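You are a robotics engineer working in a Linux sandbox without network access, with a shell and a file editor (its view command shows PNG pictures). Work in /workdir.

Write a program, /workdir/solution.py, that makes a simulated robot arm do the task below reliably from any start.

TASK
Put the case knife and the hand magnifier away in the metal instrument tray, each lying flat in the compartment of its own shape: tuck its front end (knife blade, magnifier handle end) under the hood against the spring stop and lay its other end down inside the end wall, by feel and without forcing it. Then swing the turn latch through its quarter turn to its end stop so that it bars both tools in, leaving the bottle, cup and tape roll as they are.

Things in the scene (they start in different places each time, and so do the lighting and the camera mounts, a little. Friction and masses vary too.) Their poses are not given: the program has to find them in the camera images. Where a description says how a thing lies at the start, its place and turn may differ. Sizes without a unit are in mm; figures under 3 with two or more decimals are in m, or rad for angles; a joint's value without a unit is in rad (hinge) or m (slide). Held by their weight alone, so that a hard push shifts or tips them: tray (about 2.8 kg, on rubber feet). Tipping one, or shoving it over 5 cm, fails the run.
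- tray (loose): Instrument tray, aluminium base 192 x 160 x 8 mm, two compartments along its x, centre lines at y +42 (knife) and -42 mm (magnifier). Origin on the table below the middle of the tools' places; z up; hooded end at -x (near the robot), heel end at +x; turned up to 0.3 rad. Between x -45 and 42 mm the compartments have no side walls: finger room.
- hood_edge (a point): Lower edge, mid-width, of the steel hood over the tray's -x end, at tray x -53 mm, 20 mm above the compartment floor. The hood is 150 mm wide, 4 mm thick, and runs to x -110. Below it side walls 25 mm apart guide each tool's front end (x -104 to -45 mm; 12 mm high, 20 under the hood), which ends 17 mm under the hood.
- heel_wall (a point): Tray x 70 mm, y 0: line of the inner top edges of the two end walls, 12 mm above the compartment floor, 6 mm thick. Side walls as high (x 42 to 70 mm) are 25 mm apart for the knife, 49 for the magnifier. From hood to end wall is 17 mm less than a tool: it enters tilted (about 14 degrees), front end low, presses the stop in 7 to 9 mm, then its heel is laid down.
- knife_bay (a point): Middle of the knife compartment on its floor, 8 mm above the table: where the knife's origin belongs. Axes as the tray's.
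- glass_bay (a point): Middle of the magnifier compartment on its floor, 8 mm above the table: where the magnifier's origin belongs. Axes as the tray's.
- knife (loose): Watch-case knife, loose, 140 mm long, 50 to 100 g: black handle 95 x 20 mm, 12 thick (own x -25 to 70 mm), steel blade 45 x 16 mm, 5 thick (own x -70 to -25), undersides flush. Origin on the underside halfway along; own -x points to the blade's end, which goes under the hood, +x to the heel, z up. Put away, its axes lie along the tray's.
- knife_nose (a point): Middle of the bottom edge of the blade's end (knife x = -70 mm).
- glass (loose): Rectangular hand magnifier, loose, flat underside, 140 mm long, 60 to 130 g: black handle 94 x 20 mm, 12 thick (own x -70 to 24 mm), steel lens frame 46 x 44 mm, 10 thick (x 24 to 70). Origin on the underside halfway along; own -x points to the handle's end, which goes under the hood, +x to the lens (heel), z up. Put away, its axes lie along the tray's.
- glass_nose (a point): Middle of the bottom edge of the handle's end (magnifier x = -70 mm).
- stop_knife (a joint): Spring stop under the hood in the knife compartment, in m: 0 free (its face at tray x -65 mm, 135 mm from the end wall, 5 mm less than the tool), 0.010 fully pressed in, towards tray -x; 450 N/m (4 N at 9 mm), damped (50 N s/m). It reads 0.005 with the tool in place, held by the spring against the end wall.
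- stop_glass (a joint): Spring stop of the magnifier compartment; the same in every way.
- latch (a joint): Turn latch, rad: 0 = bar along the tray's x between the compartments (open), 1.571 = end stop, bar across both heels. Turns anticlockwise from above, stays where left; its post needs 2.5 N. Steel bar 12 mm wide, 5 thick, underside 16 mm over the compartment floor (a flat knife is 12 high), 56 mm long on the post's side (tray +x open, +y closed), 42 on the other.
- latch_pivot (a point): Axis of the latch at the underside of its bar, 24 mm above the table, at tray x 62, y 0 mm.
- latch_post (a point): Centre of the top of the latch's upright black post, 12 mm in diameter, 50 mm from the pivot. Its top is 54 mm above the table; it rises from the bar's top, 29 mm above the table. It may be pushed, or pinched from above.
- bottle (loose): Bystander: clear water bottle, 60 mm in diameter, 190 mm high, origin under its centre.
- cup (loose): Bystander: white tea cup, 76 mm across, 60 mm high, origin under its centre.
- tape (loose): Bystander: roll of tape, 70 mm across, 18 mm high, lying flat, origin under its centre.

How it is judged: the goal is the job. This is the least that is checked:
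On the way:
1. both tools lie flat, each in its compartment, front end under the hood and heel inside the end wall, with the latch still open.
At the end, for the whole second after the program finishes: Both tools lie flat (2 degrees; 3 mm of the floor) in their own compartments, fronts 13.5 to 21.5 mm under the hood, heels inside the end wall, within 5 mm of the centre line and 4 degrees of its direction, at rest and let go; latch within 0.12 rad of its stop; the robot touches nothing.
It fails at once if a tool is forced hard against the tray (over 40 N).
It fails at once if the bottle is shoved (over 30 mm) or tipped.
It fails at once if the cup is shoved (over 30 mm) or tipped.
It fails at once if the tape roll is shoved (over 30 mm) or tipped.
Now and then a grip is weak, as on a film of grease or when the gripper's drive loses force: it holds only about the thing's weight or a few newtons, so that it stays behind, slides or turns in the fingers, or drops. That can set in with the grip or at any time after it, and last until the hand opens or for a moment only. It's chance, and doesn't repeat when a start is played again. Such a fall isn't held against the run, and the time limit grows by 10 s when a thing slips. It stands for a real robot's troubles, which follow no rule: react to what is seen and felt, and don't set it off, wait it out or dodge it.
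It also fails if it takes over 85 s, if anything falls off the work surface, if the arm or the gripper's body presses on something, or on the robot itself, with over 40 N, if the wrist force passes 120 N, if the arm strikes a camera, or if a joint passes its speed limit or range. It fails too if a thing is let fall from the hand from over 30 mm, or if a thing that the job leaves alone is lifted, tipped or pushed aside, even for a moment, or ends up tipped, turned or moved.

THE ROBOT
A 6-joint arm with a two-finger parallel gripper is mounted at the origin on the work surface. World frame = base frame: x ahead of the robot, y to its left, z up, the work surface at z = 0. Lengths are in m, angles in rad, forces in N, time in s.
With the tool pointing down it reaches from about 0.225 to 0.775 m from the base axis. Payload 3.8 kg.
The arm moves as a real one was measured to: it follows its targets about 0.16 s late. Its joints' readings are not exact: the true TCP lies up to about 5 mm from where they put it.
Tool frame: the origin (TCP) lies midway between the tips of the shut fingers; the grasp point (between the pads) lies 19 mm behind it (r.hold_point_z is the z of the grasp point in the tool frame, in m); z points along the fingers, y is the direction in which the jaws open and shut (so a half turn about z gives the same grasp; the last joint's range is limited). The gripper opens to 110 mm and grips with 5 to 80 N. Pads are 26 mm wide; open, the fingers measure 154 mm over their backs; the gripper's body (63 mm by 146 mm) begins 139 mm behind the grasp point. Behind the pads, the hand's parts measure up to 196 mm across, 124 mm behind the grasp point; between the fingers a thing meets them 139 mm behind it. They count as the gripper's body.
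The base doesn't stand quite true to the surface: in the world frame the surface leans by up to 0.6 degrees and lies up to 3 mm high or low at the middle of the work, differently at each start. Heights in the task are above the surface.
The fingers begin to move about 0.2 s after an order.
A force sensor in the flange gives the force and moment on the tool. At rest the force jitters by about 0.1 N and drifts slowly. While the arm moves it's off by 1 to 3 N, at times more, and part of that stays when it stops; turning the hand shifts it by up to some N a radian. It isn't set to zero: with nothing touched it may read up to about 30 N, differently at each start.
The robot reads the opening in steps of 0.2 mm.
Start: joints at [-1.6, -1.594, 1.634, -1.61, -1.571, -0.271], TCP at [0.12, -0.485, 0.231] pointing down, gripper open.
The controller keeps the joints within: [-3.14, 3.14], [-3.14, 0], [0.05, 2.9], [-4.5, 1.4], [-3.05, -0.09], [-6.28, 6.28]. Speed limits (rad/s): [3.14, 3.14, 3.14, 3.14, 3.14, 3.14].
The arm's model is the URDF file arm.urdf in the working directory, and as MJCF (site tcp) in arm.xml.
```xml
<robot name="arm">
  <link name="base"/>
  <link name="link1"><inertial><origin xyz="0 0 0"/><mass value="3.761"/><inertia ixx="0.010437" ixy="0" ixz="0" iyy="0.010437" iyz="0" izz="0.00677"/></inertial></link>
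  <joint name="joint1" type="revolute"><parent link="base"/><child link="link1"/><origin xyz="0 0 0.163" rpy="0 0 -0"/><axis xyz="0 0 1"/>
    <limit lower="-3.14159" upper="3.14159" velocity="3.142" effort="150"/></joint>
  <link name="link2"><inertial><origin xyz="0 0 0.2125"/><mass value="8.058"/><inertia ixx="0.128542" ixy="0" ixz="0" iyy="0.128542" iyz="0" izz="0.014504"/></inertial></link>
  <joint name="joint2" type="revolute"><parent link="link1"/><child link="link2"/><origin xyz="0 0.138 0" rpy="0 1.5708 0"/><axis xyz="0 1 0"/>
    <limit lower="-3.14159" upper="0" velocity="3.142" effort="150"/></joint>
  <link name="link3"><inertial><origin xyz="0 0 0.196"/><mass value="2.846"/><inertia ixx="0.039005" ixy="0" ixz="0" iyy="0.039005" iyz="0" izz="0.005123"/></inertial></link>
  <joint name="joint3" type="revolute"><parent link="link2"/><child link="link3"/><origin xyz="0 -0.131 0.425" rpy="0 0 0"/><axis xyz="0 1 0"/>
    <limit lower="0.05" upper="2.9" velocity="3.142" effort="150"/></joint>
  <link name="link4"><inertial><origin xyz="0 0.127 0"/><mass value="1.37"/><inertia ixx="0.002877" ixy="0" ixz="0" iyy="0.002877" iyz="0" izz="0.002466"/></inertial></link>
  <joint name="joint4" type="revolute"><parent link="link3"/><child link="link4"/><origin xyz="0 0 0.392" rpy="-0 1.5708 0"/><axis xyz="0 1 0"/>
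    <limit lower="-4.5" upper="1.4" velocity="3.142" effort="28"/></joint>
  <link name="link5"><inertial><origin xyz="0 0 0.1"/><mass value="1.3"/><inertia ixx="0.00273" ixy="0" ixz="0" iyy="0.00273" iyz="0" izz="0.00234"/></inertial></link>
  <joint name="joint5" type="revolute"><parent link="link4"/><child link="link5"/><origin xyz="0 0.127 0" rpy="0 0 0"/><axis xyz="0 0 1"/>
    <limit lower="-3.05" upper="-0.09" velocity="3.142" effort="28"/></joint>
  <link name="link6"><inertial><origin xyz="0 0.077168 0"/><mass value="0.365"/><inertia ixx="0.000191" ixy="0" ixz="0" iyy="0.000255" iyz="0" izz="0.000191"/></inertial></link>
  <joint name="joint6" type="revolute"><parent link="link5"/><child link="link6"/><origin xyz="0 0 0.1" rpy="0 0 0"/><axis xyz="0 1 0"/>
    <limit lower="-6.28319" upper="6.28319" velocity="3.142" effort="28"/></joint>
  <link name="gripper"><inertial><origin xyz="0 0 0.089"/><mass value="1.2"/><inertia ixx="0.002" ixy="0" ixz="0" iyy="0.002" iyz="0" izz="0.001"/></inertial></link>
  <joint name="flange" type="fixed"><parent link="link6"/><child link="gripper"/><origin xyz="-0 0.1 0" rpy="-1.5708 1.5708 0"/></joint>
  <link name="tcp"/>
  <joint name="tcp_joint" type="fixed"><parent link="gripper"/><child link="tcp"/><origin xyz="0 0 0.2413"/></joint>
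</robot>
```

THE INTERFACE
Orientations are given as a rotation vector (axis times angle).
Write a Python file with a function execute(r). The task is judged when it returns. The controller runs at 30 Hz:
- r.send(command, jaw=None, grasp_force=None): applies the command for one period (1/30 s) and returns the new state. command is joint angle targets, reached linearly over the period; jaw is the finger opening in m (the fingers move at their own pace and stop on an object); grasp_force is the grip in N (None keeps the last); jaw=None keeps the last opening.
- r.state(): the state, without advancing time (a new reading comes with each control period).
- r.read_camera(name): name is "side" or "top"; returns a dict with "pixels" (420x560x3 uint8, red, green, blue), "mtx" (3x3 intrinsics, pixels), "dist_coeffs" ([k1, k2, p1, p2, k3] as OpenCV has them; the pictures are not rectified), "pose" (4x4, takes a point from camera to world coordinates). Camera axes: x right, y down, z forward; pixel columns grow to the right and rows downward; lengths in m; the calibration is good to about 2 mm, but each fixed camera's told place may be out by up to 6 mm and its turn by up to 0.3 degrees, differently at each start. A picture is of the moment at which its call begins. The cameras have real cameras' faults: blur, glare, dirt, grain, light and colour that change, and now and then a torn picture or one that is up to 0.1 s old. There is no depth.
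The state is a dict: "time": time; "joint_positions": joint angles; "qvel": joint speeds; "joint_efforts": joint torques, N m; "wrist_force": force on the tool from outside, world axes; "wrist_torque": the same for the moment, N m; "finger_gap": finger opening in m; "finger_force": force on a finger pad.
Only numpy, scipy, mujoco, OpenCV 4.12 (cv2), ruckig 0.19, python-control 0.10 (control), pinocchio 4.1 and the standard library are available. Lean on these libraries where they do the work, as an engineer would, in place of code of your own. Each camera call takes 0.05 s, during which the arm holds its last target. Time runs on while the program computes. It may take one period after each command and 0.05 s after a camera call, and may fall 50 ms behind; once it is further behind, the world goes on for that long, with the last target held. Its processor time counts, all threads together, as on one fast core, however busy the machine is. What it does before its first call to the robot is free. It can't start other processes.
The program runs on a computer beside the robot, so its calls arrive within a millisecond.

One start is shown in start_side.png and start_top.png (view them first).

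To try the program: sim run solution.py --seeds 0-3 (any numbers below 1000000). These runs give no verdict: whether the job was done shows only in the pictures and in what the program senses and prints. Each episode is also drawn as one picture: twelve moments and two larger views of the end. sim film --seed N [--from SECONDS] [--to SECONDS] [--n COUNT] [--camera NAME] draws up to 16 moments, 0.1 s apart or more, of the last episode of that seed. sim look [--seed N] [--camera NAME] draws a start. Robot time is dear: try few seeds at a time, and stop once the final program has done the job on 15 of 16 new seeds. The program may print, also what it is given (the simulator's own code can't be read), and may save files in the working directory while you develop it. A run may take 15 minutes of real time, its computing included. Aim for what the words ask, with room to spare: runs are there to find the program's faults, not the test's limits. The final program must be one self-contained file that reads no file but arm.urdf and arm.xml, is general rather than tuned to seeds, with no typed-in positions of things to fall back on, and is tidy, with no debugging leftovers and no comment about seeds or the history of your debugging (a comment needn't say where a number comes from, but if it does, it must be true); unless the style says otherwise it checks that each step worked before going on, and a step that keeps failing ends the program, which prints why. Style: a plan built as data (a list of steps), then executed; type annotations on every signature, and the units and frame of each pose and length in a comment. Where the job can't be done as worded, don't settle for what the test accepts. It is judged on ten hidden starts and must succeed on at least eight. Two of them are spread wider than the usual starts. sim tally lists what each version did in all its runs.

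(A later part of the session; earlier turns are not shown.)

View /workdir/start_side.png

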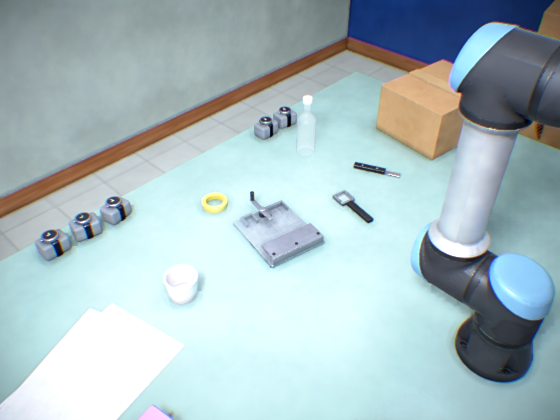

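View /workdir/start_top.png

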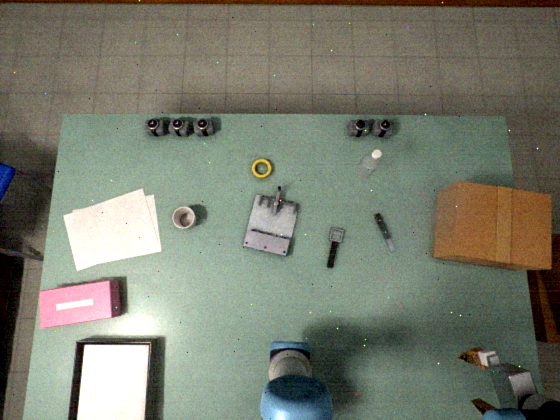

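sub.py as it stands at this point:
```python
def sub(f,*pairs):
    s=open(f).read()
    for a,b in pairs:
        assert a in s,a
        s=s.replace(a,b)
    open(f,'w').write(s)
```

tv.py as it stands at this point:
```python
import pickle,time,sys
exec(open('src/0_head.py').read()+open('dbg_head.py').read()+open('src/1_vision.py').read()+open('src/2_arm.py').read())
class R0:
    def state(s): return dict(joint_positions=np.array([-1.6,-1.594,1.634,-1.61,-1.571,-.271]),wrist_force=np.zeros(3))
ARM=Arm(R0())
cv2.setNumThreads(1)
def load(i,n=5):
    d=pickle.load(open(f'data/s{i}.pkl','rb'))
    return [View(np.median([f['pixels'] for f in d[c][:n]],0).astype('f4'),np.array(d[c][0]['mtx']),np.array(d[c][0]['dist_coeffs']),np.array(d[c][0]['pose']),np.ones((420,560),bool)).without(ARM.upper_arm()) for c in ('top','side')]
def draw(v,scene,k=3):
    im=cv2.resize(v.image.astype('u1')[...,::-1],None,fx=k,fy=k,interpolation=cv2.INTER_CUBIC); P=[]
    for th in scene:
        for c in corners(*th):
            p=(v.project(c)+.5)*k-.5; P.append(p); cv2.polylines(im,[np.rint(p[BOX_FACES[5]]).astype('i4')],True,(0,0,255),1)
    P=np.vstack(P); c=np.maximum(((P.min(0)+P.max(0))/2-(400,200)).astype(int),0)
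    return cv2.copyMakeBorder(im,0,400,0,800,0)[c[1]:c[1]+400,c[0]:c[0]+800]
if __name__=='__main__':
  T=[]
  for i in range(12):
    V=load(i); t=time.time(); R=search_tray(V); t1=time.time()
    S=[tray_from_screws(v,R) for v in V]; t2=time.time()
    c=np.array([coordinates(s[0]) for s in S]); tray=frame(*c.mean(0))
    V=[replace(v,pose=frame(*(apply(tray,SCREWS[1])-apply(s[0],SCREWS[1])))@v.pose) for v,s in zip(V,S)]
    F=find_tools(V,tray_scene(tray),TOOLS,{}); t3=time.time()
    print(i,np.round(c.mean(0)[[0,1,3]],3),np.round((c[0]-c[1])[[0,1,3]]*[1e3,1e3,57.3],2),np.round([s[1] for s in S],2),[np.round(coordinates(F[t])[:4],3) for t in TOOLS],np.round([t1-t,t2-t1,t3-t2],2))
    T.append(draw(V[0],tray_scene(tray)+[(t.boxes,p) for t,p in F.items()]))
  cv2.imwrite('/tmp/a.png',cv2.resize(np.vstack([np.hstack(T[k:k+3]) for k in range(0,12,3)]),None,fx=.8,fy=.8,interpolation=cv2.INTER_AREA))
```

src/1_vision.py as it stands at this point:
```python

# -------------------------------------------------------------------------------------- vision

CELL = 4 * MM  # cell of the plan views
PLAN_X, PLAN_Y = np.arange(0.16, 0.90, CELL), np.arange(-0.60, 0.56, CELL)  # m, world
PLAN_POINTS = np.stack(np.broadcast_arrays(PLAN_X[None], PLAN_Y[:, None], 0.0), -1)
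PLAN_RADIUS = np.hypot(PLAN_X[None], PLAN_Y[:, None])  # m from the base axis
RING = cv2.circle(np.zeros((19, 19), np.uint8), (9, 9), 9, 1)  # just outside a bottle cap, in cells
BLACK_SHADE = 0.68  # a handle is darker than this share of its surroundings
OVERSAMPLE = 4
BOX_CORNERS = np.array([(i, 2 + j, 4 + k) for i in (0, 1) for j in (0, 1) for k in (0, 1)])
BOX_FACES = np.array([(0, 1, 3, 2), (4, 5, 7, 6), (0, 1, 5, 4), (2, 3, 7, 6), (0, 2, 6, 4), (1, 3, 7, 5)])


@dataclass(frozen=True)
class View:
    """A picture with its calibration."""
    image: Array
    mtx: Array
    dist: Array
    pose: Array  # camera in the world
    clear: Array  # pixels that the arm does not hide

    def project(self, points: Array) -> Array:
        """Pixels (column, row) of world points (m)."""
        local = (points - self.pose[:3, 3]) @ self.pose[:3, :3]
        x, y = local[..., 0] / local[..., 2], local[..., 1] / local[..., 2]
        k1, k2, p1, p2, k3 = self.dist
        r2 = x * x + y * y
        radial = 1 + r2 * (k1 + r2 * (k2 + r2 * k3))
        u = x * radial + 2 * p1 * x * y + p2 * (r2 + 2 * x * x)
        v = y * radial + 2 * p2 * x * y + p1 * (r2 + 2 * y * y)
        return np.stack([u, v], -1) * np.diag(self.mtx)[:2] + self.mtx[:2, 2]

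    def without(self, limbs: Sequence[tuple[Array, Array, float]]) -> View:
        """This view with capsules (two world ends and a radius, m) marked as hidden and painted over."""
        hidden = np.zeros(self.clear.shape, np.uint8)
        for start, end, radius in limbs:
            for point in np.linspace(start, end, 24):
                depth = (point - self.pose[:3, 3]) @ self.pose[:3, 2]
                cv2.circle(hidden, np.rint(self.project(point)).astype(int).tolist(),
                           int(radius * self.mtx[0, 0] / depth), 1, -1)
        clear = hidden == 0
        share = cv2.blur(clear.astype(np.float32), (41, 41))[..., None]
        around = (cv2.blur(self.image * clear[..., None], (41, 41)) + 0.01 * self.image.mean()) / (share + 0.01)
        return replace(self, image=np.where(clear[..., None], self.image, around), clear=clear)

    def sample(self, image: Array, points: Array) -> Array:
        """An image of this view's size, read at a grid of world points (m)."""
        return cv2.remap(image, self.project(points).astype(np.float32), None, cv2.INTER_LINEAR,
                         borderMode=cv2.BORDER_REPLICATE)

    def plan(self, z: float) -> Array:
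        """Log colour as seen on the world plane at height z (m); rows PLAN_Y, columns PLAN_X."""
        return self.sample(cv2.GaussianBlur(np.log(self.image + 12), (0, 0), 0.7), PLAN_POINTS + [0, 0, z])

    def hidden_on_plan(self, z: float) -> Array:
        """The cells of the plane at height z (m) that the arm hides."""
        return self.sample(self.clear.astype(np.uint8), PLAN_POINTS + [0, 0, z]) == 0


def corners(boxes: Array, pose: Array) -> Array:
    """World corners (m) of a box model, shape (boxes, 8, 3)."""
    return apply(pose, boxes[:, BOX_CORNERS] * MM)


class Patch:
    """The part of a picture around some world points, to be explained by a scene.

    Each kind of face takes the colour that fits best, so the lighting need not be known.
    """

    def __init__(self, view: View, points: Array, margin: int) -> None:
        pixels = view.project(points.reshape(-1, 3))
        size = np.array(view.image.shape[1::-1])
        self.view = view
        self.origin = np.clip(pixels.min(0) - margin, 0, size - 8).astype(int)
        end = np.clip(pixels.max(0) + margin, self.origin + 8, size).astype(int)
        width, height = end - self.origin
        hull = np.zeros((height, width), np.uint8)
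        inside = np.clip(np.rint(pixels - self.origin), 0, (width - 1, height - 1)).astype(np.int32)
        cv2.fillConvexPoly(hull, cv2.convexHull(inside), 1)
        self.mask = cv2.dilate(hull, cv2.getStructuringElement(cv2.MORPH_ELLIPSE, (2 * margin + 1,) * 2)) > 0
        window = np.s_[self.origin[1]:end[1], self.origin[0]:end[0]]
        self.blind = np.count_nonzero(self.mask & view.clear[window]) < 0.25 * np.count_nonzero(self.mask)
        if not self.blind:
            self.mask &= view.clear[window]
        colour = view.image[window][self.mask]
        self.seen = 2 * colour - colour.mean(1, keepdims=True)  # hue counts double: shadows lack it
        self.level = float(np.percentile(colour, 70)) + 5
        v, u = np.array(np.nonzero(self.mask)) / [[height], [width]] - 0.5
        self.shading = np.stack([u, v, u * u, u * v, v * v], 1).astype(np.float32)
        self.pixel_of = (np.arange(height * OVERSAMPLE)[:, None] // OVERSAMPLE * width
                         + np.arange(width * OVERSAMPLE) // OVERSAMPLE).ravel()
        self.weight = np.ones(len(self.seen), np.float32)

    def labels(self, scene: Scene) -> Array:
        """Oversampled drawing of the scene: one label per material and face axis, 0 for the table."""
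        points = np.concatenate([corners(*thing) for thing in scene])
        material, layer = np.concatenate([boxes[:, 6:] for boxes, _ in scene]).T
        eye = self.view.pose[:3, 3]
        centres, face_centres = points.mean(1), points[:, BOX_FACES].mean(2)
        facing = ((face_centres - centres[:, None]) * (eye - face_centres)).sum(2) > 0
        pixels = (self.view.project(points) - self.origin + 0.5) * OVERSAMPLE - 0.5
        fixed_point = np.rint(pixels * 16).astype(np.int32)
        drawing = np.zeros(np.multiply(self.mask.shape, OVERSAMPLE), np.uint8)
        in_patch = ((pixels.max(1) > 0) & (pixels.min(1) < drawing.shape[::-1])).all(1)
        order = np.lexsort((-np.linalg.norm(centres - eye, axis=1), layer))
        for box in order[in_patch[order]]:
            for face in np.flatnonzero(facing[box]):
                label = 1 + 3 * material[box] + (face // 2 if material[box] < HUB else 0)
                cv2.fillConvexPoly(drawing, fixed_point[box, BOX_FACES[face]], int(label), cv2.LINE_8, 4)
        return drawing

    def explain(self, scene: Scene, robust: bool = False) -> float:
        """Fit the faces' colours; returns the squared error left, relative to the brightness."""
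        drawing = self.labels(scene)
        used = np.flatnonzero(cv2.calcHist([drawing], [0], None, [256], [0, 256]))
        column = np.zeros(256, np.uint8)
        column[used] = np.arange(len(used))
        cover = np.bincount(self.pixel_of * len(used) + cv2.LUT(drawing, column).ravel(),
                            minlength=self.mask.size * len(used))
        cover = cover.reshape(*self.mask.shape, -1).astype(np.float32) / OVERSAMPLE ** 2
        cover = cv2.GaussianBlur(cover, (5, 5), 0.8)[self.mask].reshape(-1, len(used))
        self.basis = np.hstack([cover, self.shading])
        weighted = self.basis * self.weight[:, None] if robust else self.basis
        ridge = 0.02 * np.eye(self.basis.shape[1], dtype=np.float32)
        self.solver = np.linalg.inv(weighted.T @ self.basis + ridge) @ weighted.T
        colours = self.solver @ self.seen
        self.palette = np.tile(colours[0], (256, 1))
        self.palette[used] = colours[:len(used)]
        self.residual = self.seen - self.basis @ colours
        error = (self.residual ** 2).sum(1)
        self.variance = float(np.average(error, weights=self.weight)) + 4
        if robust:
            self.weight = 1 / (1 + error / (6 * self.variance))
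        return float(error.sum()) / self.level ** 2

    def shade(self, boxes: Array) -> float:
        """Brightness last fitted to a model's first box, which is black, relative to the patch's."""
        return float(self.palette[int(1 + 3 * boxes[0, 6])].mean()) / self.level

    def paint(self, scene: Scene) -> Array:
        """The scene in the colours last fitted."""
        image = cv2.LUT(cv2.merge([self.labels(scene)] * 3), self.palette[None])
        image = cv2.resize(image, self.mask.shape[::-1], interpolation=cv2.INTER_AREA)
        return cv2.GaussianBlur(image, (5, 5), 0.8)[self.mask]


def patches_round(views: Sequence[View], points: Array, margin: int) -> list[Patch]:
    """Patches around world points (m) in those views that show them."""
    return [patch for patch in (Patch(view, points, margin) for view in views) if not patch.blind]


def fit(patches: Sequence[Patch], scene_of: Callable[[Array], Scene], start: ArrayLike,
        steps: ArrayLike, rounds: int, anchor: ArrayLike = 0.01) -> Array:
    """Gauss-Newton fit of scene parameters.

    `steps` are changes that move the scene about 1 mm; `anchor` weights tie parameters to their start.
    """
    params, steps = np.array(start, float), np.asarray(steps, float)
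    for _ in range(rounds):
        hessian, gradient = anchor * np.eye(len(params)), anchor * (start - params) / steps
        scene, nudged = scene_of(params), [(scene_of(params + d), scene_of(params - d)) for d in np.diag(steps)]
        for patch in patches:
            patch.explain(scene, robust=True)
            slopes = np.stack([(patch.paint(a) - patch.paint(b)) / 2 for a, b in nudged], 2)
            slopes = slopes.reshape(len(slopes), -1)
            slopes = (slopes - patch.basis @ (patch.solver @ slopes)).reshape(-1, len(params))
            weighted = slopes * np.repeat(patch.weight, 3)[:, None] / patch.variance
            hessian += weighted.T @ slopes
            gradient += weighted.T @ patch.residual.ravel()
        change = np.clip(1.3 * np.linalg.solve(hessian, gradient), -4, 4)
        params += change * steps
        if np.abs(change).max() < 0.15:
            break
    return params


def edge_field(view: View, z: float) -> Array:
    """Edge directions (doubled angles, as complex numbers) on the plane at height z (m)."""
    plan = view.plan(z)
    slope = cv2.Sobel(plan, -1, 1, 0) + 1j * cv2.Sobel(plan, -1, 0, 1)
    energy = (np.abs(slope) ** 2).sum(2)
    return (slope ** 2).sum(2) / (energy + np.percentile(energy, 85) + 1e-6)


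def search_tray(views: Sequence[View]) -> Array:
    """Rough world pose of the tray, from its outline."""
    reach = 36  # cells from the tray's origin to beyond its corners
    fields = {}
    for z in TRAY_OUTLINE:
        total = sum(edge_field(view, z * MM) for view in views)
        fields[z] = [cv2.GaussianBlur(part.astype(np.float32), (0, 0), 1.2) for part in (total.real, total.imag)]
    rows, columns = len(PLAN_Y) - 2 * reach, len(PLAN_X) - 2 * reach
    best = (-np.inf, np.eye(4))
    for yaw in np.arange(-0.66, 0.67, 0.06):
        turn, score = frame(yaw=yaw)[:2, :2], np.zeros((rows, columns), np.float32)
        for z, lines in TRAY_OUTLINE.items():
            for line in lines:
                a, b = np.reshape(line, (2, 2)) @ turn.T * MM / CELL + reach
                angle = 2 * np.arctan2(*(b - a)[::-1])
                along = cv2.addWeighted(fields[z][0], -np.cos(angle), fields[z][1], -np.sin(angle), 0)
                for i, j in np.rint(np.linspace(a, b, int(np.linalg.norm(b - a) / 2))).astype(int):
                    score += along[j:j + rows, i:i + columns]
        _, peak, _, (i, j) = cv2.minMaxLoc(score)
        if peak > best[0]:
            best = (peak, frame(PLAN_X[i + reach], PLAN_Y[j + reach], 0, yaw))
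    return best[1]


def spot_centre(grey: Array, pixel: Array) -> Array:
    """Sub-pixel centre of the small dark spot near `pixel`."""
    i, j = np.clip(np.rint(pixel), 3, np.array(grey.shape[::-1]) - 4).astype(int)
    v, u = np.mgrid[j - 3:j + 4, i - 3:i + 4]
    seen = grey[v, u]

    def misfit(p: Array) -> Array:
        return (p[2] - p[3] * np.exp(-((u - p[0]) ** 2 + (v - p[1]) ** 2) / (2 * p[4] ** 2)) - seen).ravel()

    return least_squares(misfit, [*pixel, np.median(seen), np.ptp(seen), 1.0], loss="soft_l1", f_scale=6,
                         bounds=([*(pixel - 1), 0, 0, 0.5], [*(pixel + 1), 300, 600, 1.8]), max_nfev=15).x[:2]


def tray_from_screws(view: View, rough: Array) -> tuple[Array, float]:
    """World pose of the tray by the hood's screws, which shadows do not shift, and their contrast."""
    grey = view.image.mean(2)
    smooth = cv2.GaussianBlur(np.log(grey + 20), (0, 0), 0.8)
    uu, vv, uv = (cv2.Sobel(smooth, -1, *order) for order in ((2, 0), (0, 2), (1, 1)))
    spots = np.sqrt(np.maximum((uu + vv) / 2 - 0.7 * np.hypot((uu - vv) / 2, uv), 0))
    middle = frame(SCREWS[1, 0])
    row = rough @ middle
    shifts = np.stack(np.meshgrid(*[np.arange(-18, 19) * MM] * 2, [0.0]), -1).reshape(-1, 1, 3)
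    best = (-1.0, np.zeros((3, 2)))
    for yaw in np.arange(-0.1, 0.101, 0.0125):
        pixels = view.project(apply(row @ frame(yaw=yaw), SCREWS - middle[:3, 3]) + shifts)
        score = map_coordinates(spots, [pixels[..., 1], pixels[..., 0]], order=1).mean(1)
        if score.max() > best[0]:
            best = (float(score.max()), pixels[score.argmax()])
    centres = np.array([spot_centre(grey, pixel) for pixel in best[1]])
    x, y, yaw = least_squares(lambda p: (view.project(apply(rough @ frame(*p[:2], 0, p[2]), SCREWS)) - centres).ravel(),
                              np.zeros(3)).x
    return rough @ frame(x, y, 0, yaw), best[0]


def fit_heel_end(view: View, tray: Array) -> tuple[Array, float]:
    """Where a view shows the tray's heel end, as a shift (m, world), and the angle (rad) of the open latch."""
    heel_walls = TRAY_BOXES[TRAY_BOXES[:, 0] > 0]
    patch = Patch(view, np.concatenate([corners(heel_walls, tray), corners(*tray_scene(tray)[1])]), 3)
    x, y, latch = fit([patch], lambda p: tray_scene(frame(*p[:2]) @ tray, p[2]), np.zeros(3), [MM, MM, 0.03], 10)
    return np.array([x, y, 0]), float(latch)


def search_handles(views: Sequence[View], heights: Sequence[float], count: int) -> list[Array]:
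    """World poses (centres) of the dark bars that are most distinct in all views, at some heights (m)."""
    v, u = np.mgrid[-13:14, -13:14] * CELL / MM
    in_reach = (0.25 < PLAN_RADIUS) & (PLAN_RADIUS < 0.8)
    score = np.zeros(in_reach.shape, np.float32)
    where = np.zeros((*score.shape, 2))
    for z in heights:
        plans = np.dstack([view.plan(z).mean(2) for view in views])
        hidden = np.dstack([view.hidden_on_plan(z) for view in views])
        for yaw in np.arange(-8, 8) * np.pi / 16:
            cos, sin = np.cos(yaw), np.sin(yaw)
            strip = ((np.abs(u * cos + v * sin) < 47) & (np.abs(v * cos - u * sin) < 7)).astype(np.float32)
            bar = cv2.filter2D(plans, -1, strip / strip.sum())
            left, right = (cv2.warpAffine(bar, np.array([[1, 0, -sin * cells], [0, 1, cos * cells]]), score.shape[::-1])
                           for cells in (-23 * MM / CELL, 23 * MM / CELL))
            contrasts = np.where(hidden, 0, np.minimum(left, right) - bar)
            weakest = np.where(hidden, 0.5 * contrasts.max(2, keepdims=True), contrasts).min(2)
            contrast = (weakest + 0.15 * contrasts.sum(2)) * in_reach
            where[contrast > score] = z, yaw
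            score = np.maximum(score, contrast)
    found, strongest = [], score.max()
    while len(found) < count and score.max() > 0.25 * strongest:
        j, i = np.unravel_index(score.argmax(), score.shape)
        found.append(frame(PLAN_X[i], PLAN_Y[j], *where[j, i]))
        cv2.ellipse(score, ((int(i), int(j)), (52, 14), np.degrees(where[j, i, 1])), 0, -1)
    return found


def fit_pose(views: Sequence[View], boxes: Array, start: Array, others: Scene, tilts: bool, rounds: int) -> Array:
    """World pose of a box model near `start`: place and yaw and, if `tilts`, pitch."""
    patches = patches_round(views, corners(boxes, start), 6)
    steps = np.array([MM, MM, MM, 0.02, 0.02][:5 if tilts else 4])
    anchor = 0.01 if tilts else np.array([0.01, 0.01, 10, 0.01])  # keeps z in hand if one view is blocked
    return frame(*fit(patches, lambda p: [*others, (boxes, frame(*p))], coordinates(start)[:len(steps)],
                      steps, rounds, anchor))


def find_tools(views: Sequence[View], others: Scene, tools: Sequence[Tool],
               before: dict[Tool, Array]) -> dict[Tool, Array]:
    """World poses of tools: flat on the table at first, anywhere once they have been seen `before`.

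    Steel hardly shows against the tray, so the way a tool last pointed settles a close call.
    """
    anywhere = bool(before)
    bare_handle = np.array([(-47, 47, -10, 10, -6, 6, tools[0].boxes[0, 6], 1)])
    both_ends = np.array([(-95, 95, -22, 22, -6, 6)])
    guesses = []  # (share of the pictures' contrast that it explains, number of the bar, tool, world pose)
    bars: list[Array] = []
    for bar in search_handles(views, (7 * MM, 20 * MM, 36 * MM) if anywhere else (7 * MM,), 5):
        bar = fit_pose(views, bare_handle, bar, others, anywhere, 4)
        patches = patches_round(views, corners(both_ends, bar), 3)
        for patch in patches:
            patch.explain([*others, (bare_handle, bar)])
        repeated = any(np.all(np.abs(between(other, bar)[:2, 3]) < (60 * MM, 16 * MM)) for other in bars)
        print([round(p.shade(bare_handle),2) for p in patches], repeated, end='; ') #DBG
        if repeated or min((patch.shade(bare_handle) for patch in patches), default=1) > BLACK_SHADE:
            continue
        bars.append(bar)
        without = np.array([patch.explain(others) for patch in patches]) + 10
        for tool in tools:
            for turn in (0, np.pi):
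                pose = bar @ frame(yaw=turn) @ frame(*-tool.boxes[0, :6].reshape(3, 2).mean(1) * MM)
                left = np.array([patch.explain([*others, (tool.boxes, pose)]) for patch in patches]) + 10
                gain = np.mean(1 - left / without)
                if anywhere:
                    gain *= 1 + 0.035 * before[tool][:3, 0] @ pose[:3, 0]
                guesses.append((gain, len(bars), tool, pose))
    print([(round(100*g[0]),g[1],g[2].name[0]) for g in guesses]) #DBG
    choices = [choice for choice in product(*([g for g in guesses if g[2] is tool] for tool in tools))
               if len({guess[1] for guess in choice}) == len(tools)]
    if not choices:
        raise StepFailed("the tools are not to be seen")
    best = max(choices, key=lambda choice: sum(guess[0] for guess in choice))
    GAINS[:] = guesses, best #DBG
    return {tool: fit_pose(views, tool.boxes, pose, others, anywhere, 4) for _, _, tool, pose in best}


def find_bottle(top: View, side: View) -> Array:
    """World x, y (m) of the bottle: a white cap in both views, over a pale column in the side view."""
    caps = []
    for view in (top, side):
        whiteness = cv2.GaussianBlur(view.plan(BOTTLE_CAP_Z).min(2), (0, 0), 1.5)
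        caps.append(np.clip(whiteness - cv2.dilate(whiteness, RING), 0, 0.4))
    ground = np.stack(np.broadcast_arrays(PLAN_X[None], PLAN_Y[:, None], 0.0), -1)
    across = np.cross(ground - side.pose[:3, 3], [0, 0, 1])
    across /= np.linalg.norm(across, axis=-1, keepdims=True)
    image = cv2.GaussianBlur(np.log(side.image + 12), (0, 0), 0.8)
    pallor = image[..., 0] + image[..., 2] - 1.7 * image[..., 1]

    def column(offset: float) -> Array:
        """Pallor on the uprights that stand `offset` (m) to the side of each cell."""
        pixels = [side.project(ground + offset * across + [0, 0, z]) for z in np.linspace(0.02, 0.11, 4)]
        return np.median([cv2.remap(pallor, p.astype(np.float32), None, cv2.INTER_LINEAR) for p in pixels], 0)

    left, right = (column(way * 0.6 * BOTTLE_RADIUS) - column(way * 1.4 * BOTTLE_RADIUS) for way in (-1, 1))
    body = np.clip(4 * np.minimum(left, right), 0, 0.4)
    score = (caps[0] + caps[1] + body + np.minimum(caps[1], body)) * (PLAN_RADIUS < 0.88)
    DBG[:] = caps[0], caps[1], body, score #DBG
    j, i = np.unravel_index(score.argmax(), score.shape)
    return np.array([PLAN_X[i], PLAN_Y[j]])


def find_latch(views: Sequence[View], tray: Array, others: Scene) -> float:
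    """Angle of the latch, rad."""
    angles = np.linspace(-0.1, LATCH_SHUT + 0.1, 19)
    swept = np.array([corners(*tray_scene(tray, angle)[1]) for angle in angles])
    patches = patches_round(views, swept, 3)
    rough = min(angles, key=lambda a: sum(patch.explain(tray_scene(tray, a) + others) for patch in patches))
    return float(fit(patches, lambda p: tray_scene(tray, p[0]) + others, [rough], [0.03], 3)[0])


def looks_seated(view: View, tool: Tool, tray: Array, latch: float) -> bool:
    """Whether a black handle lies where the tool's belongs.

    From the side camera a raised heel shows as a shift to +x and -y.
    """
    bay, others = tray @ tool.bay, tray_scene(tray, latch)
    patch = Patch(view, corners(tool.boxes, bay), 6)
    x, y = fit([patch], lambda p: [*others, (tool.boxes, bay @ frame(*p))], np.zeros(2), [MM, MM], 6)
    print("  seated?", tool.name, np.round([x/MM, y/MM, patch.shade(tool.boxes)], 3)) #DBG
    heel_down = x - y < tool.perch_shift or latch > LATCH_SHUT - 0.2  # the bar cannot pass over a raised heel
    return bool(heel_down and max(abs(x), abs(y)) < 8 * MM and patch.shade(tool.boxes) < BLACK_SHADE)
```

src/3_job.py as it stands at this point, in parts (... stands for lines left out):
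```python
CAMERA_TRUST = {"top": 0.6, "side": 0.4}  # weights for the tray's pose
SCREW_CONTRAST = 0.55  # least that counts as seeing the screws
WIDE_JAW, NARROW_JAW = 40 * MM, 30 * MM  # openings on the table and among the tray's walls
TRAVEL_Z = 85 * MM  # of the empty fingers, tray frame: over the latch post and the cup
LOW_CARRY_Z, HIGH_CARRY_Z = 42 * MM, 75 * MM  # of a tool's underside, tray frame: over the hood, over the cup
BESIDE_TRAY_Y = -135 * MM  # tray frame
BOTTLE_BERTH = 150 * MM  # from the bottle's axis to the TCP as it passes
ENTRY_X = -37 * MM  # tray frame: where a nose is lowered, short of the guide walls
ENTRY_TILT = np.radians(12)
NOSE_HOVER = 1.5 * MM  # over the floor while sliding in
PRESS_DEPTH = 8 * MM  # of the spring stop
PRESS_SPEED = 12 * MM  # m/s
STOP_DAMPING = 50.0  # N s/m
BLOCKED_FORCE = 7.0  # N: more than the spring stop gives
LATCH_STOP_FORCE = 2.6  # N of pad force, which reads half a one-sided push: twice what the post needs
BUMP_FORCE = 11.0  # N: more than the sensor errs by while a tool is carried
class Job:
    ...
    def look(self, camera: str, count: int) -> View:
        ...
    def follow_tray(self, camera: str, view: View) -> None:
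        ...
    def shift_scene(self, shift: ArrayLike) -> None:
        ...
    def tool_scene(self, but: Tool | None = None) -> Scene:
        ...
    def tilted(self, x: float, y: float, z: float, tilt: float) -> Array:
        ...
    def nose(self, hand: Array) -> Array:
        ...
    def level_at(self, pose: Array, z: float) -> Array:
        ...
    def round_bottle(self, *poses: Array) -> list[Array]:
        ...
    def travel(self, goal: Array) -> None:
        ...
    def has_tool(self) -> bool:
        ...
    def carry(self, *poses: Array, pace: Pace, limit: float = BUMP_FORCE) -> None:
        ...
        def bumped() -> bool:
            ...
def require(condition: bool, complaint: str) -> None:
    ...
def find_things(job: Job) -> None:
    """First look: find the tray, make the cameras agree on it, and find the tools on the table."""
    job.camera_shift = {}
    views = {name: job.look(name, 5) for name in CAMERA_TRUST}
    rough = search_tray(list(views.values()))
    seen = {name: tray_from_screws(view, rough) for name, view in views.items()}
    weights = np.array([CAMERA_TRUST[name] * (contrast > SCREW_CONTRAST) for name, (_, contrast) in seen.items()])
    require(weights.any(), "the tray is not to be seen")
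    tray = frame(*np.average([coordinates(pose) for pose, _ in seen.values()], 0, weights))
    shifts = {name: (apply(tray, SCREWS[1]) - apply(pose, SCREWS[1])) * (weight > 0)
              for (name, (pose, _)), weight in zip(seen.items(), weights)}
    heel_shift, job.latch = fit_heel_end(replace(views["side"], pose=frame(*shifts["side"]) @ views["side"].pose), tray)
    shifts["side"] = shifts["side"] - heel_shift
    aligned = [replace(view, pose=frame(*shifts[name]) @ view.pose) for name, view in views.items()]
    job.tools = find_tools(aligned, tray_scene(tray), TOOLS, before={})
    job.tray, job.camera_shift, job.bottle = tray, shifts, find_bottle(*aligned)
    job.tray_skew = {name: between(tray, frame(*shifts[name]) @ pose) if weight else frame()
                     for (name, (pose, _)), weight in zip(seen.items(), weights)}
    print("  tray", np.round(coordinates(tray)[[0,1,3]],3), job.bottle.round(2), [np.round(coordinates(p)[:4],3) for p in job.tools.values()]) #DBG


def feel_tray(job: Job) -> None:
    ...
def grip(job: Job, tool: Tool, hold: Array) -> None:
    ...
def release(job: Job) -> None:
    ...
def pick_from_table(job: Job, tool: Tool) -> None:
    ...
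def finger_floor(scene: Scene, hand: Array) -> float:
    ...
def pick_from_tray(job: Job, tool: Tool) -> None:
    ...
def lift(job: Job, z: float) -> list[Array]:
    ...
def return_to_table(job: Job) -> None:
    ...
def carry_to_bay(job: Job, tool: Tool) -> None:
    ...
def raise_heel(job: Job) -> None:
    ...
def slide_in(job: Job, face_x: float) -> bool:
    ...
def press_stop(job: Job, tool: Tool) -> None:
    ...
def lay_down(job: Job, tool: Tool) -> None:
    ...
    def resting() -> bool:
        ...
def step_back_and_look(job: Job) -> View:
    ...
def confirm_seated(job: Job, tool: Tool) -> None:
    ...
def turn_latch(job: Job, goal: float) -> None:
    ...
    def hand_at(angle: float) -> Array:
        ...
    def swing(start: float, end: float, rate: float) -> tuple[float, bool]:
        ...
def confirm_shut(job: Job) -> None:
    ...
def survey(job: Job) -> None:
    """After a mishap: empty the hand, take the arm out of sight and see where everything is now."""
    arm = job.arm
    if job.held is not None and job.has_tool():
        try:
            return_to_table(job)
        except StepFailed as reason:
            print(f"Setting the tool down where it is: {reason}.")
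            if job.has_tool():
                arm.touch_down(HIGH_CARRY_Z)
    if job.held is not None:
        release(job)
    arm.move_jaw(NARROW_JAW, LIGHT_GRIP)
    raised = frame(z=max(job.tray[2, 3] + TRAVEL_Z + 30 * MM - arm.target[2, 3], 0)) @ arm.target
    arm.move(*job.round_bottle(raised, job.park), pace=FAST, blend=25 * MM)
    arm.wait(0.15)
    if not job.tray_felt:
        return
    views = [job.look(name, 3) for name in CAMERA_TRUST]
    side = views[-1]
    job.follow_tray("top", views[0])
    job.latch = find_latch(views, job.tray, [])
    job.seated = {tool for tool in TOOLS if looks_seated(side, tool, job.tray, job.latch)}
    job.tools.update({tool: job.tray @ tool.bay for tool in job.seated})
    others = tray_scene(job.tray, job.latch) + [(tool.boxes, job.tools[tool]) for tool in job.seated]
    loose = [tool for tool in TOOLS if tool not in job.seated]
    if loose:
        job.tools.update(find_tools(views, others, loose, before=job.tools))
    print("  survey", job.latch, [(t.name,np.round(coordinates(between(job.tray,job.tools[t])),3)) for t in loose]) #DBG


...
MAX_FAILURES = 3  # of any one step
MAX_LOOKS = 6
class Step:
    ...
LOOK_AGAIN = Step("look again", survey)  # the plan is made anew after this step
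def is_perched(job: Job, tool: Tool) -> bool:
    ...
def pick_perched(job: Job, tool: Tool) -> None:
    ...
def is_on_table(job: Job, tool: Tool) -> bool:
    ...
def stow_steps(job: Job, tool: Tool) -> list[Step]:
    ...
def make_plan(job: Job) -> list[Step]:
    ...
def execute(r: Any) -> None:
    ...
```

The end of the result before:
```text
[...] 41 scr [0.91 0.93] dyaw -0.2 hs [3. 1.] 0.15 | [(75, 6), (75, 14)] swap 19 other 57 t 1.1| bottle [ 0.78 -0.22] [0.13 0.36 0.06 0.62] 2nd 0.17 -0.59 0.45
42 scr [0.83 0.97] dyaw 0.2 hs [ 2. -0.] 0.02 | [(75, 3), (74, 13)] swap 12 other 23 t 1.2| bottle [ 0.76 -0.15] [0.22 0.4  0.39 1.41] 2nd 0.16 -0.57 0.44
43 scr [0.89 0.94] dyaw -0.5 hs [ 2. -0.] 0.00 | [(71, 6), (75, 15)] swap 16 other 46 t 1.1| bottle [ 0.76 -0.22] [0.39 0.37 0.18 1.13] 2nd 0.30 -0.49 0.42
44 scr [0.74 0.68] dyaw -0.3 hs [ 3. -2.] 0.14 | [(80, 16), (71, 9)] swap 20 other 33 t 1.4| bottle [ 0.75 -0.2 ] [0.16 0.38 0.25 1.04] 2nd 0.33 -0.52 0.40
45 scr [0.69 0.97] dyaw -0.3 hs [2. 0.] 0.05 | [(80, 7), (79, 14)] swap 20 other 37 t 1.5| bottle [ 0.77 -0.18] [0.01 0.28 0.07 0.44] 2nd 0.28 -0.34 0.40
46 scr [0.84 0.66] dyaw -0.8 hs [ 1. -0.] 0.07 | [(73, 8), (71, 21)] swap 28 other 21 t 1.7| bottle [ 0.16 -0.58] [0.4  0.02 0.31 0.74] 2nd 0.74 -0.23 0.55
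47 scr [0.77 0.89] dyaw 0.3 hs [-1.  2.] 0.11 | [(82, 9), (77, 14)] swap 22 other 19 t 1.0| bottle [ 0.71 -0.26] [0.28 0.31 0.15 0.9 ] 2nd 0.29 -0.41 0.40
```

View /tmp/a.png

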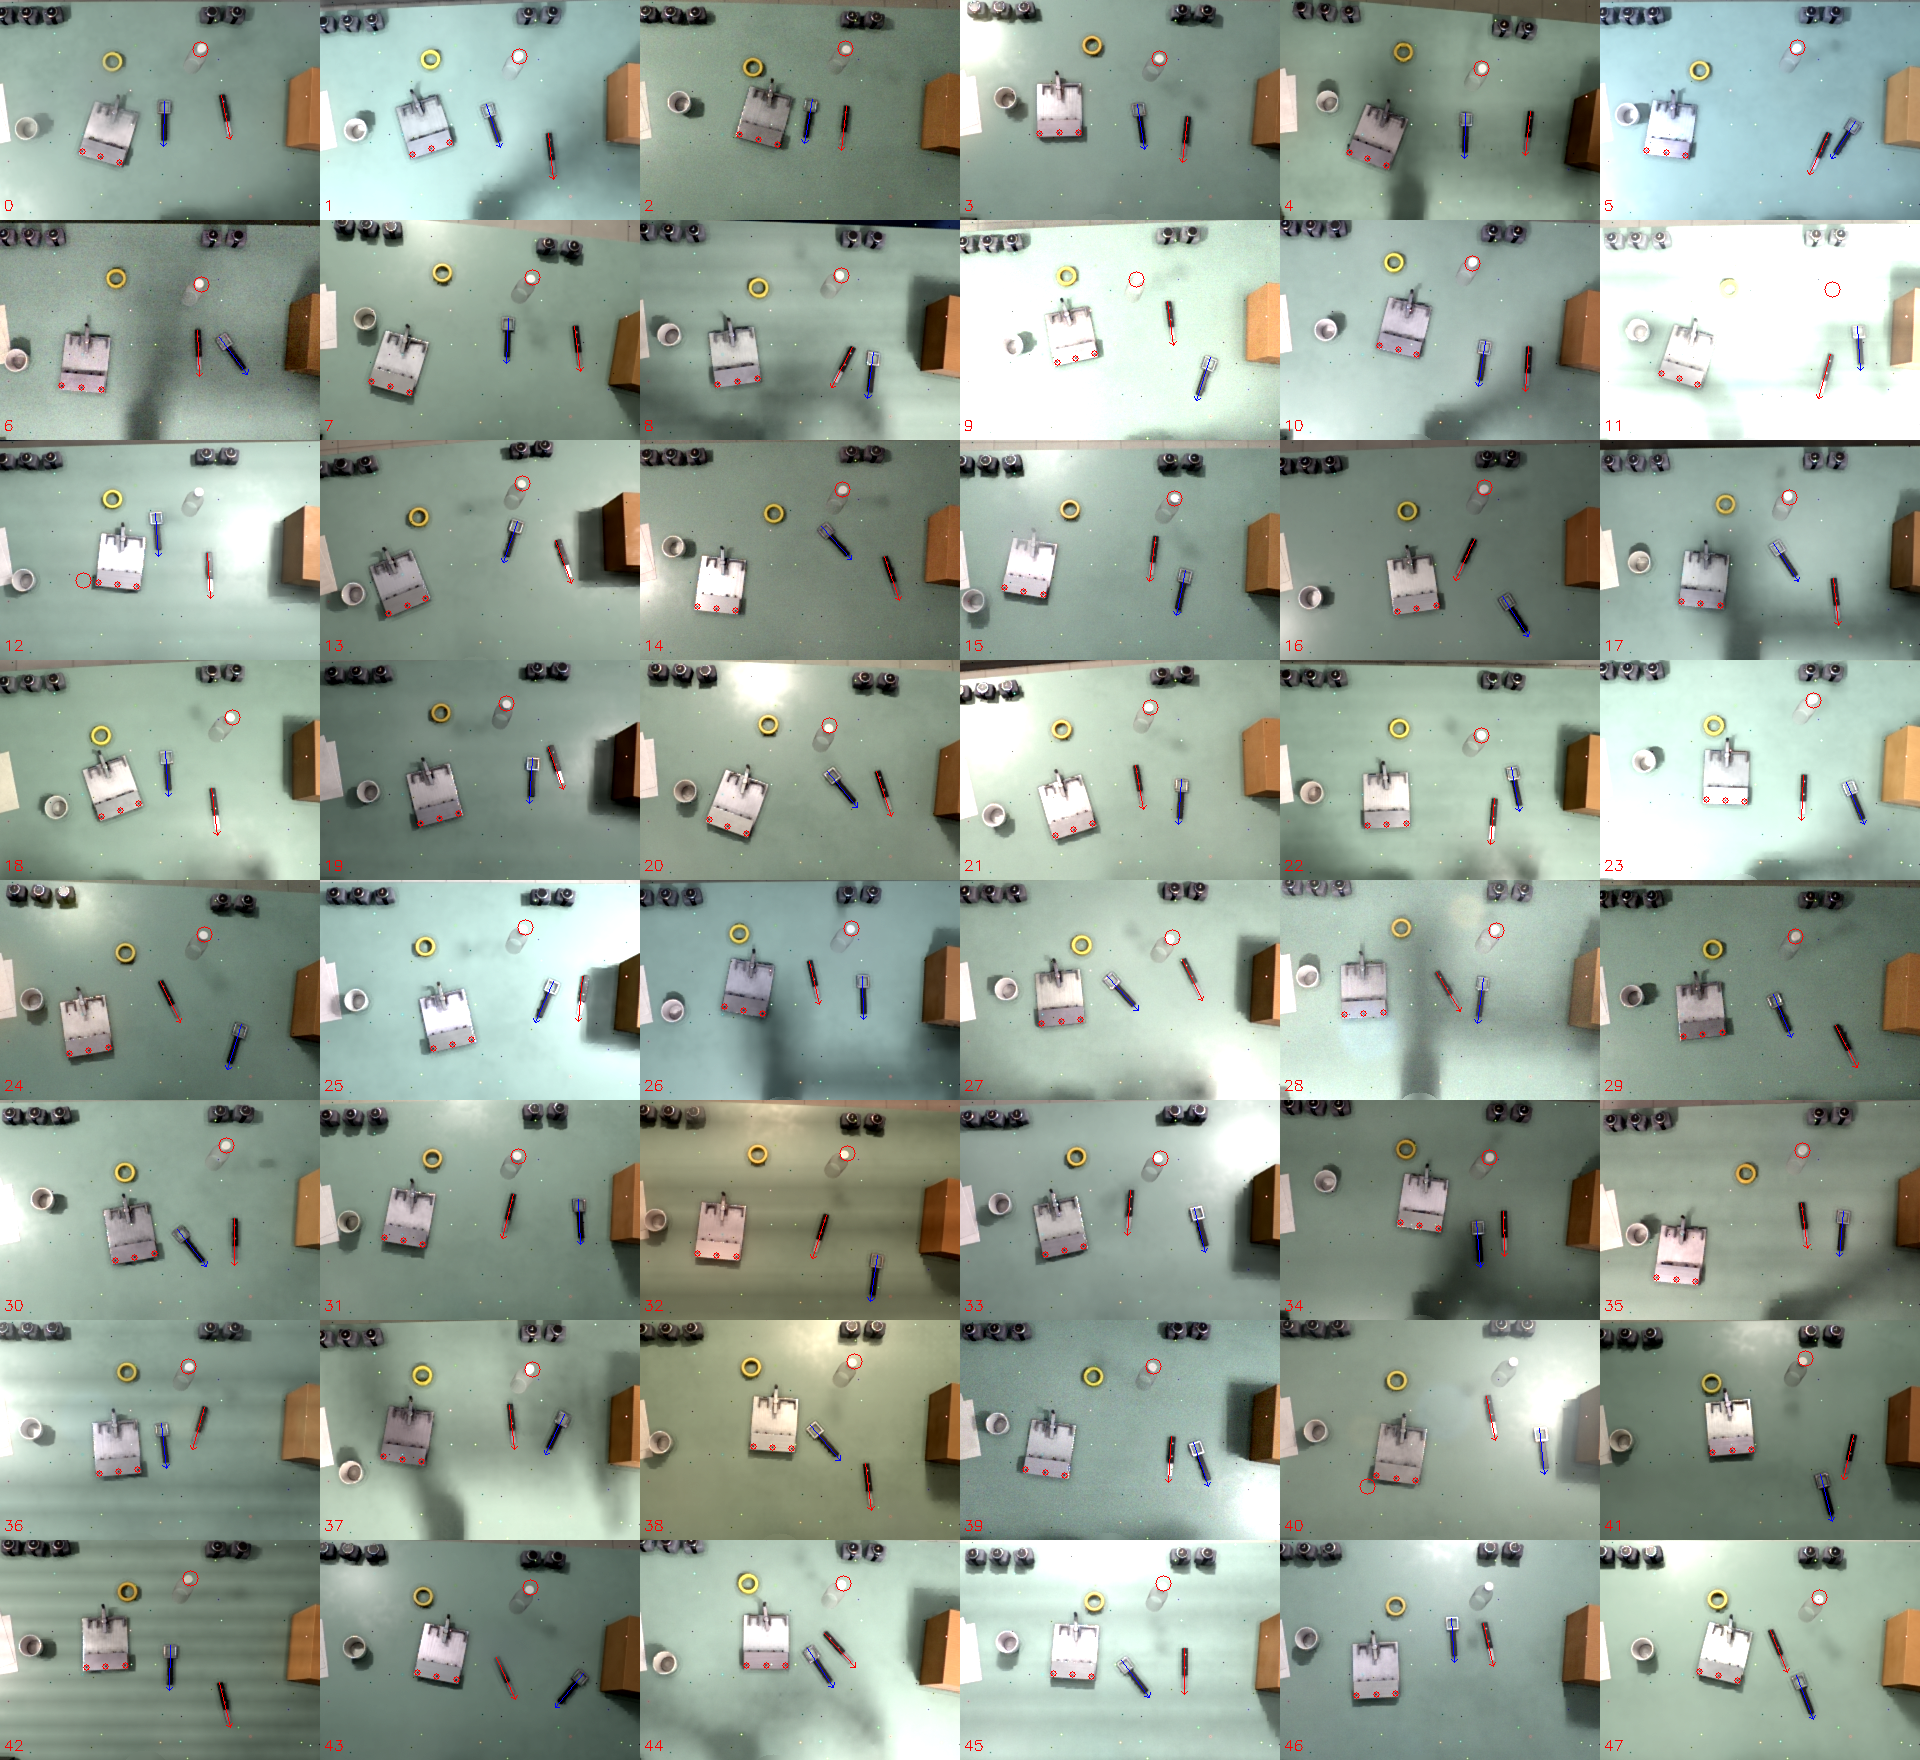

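```bash
cd /workdir; python3 - <<'E'
from sub import sub
s=open('src/1_vision.py').read()
a=s.index('def find_bottle'); b=s.index('def find_latch')
s=s[:a]+'''def find_bottle(top: View, side: View) -> Array:
    """World x, y (m) of the bottle: a white cap in both views, over two upright edges in the side view."""
    caps = []
    for view in (top, side):
        whiteness = view.plan(BOTTLE_CAP_Z).min(2)
        spot = cv2.GaussianBlur(whiteness, (0, 0), 1.8) - cv2.GaussianBlur(whiteness, (0, 0), 5)
        caps.append(np.clip(spot, 0, 0.2) / 0.2)
    image = cv2.GaussianBlur(np.log(side.image + 12), (0, 0), 0.7)
    upright = np.linalg.norm(cv2.blur(cv2.Sobel(image, -1, 1, 0), (1, 5)), axis=2)
    upright = cv2.dilate(upright / (upright + 6 * np.median(upright) + 1e-3), np.ones((1, 3), np.uint8))
    across = np.cross(PLAN_POINTS - side.pose[:3, 3], [0, 0, 1])
    across *= BOTTLE_RADIUS / np.linalg.norm(across, axis=-1, keepdims=True)
    edges = np.sort([side.sample(upright, PLAN_POINTS + way * across + [0, 0, z])
                     for way in (-1, 1) for z in np.linspace(0.02, 0.11, 5)], 0)
    outline = edges[:4].mean(0)
    score = (caps[0] + 0.4) * (caps[1] + 0.15) * outline * (PLAN_RADIUS < 0.88)
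    DBG[:] = caps[0], caps[1], outline, score #DBG
    return PLAN_POINTS[np.unravel_index(score.argmax(), score.shape)][:2]


'''+s[b:]
s=''.join(l for l in s.splitlines(True) if not l.startswith('RING ='))
open('src/1_vision.py','w').write(s)
sub('src/1_vision.py',("min((patch.shade(bare_handle) for patch in patches), default=1) > BLACK_SHADE","max((patch.shade(bare_handle) for patch in patches), default=1) > 1.15 * BLACK_SHADE"),
("def find_tools(views: Sequence[View], others: Scene, tools: Sequence[Tool],\n               before: dict[Tool, Array])","def find_tools(views: Sequence[View], others: Scene, headings: dict[Tool, Array], anywhere: bool)"),
('''    """World poses of tools: flat on the table at first, anywhere once they have been seen `before`.

    Steel hardly shows against the tray, so the way a tool last pointed settles a close call.
    """
    anywhere = bool(before)
''','''    """World poses of tools that lie flat on the table or, if `anywhere`, also on the tray.

    Steel shows faintly, so each tool's likely heading (its x axis in the world) settles a close call.
    """
    tools = list(headings)
'''),
('''                gain = np.mean(1 - left / without)
                if anywhere:
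                    gain *= 1 + 0.035 * before[tool][:3, 0] @ pose[:3, 0]
''','''                gain = np.mean(1 - left / without) + (0.025 if anywhere else 0.01) * headings[tool] @ pose[:3, 0]
'''))
sub('src/3_job.py',("TOOLS, before={})","{tool: tray[:3, 0] for tool in TOOLS}, anywhere=False)"),
("others, loose, before=job.tools)","others, {tool: job.tools[tool][:3, 0] for tool in loose}, anywhere=True)"))
sub('t6.py',("TOOLS,{})","{t:tray[:3,0] for t in TOOLS},False)"))
E
OMP_NUM_THREADS=1 python3 t6.py | cut -d'|' -f2-| cat -n
```

```text
     1	 [(75, 11), (80, 16)] swap 20 other 0 t 1.4| bottle [ 0.75 -0.2 ] [1.   1.   0.64 1.04] 2nd 0.80 -0.26 0.44
     2	 [(80, 8), (81, 17)] swap 20 other 9 t 1.6| bottle [ 0.72 -0.19] [0.97 1.   0.63 0.99] 2nd 0.68 -0.16 0.25
     3	 [(77, 7), (79, 19)] swap 18 other 29 t 1.3| bottle [ 0.75 -0.21] [1.   1.   0.6  0.97] 2nd 0.41 -0.48 0.63
     4	 [(79, 6), (77, 14)] swap 14 other 31 t 1.4| bottle [ 0.7  -0.16] [1.   1.   0.55 0.89] 2nd 0.57 0.20 0.42
     5	 [(77, 12), (77, 14)] swap 21 other 8 t 1.4| bottle [ 0.71 -0.17] [1.   1.   0.32 0.52] 2nd 0.66 -0.47 0.50
     6	 [(76, 16), (74, 21)] swap 30 other 0 t 1.5| bottle [ 0.74 -0.18] [1.   1.   0.65 1.04] 2nd 0.55 0.25 0.50
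     7	 [(79, 11), (75, 7)] swap 13 other 0 t 1.7| bottle [ 0.72 -0.2 ] [1.   1.   0.57 0.92] 2nd 0.47 -0.27 0.33
     8	 [(78, 10), (79, 16)] swap 20 other 26 t 2.2| bottle [ 0.74 -0.18] [1.   1.   0.69 1.11] 2nd 0.58 -0.36 0.29
     9	 [(76, 8), (73, 13)] swap 16 other 21 t 1.1| bottle [ 0.73 -0.19] [1.   1.   0.49 0.79] 2nd 0.66 -0.47 0.66
    10	 [(77, 9), (56, 9)] swap 15 other 9 t 1.5| bottle [ 0.72 -0.12] [0.25 1.   0.59 0.44] 2nd 0.54 0.20 0.20
    11	 [(81, 11), (79, 19)] swap 25 other 0 t 1.5| bottle [ 0.77 -0.18] [1.   1.   0.67 1.08] 2nd 0.80 -0.21 0.33
    12	 [(67, 5), (70, 7)] swap 6 other 17 t 1.9| bottle [ 0.68 -0.28] [0.   1.   0.51 0.24] 2nd 0.44 -0.48 0.23
    13	 [(60, 15), (64, 19)] swap 28 other 22 t 1.2| bottle [ 0.74 -0.21] [0.7  1.   0.71 0.9 ] 2nd 0.65 -0.54 0.28
    14	 [(64, 16), (64, 19)] swap 26 other 15 t 1.5| bottle [ 0.74 -0.21] [1.   1.   0.74 1.2 ] 2nd 0.84 -0.25 0.99
    15	 [(75, 7), (82, 14)] swap 18 other 31 t 1.2| bottle [ 0.73 -0.2 ] [1.   1.   0.54 0.87] 2nd 0.19 -0.50 0.29
    16	 [(77, 6), (68, 14)] swap 12 other 42 t 1.8| bottle [ 0.73 -0.25] [1.   1.   0.58 0.93] 2nd 0.46 -0.48 0.31
    17	 [(82, 11), (74, 17)] swap 24 other 26 t 1.7| bottle [ 0.75 -0.22] [1.   1.   0.56 0.9 ] 2nd 0.40 -0.47 0.30
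    18	 [(77, 7), (83, 12)] swap 14 other 13 t 1.3| bottle [ 0.73 -0.14] [1.   1.   0.54 0.86] 2nd 0.46 -0.50 0.50
    19	 [(78, 11), (79, 13)] swap 18 other 31 t 1.4| bottle [ 0.7  -0.27] [1.   1.   0.64 1.04] 2nd 0.44 0.11 0.42
    20	 [(65, 20), (55, 19)] swap 31 other 22 t 1.8| bottle [ 0.75 -0.14] [1.   1.   0.74 1.2 ] 2nd 0.81 -0.20 0.99
    21	 [(78, 7), (78, 12)] swap 17 other 19 t 2.0| bottle [ 0.69 -0.13] [1.  1.  0.5 0.8] 2nd 0.41 -0.50 0.40
    22	 [(78, 7), (75, 15)] swap 17 other 47 t 1.6| bottle [ 0.75 -0.17] [0.97 1.   0.6  0.95] 2nd 0.40 -0.47 0.57
    23	 [(78, 13), (73, 16)] swap 24 other 28 t 1.5| bottle [ 0.67 -0.18] [1.   1.   0.63 1.01] 2nd 0.44 -0.46 0.61
    24	 [(79, 9), (69, 11)] swap 17 other 8 t 1.6| bottle [ 0.76 -0.24] [0.81 1.   0.63 0.87] 2nd 0.72 -0.20 0.24
    25	 [(85, 11), (72, 14)] swap 20 other 31 t 1.2| bottle [ 0.74 -0.18] [1.   1.   0.6  0.96] 2nd 0.40 -0.46 0.48
    26	 [(49, 12), (65, 21)] swap 26 other 18 t 1.4| bottle [ 0.47 -0.5 ] [1.   1.   0.45 0.73] 2nd 0.75 -0.18 0.65
    27	 [(84, 8), (79, 20)] swap 22 other 19 t 1.2| bottle [ 0.74 -0.24] [1.   1.   0.59 0.94] 2nd 0.19 -0.51 0.61
    28	 [(79, 14), (79, 15)] swap 26 other 27 t 1.7| bottle [ 0.7  -0.21] [0.71 1.   0.63 0.81] 2nd 0.66 -0.46 0.57
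    29	 [(77, 6), (71, 15)] swap 13 other 21 t 1.1| bottle [ 0.72 -0.22] [0.83 1.   0.61 0.87] 2nd 0.58 0.24 0.22
    30	 [(76, 6), (63, 15)] swap 17 other 19 t 1.1| bottle [ 0.73 -0.18] [1.   1.   0.65 1.05] 2nd 0.20 -0.50 0.71
    31	 [(76, 12), (83, 18)] swap 27 other 26 t 2.0| bottle [ 0.75 -0.24] [1.   1.   0.42 0.68] 2nd 0.18 -0.51 0.30
    32	 [(77, 6), (73, 17)] swap 18 other 18 t 1.1| bottle [ 0.72 -0.17] [1.   1.   0.66 1.07] 2nd 0.77 -0.22 0.41
    33	 [(76, 7), (65, 16)] swap 17 other 29 t 1.0| bottle [ 0.74 -0.21] [1.   1.   0.57 0.92] 2nd 0.54 0.22 0.31
    34	 [(61, 11), (65, 24)] swap 28 other 32 t 1.7| bottle [ 0.71 -0.18] [1.   1.   0.72 1.16] 2nd 0.46 -0.51 0.76
    35	 [(72, 12), (69, 13)] swap 19 other 7 t 1.1| bottle [ 0.7  -0.21] [1.   1.   0.34 0.54] 2nd 0.81 -0.24 0.29
    36	 [(82, 6), (79, 16)] swap 17 other 18 t 1.0| bottle [ 0.74 -0.18] [0.97 1.   0.59 0.93] 2nd 0.46 -0.50 0.21
    37	 [(75, 8), (71, 14)] swap 16 other 32 t 1.0| bottle [ 0.73 -0.16] [1.   1.   0.57 0.92] 2nd 0.39 0.14 0.16
    38	 [(78, 8), (62, 7)] swap 5 other 0 t 0.9| bottle [ 0.74 -0.22] [1.   1.   0.59 0.95] 2nd 0.67 -0.49 0.53
    39	 [(77, 4), (70, 12)] swap 11 other 46 t 1.1| bottle [ 0.74 -0.24] [1.   1.   0.67 1.09] 2nd 0.82 -0.27 0.38
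    40	 [(75, 11), (69, 18)] swap 24 other 11 t 1.3| bottle [ 0.73 -0.15] [1.   1.   0.66 1.06] 2nd 0.62 -0.44 0.72
    41	 [(70, 19), (53, 20)] swap 34 other 16 t 1.1| bottle [ 0.75 -0.28] [0.6  0.95 0.57 0.62] 2nd 0.47 -0.52 0.37
    42	 [(76, 8), (76, 16)] swap 21 other 57 t 1.0| bottle [ 0.77 -0.22] [1.   1.   0.77 1.24] 2nd 0.84 -0.27 0.61
    43	 [(76, 5), (75, 15)] swap 15 other 22 t 1.4| bottle [ 0.76 -0.14] [1.   1.   0.38 0.61] 2nd 0.60 0.18 0.36
    44	 [(72, 8), (76, 17)] swap 17 other 46 t 1.2| bottle [ 0.75 -0.22] [1.   1.   0.67 1.07] 2nd 0.40 -0.48 0.71
    45	 [(81, 17), (72, 11)] swap 23 other 34 t 1.0| bottle [ 0.75 -0.2 ] [0.73 1.   0.5  0.65] 2nd 0.66 -0.47 0.56
    46	 [(81, 9), (79, 15)] swap 21 other 37 t 1.0| bottle [ 0.76 -0.18] [0.44 1.   0.66 0.63] 2nd 0.61 0.14 0.33
    47	 [(74, 10), (72, 23)] swap 28 other 21 t 1.0| bottle [ 0.74 -0.23] [1.   1.   0.48 0.78] 2nd 0.46 -0.52 0.27
    48	 [(83, 11), (78, 16)] swap 24 other 19 t 0.9| bottle [ 0.71 -0.26] [1.   1.   0.62 1.  ] 2nd 0.40 -0.46 0.51
```

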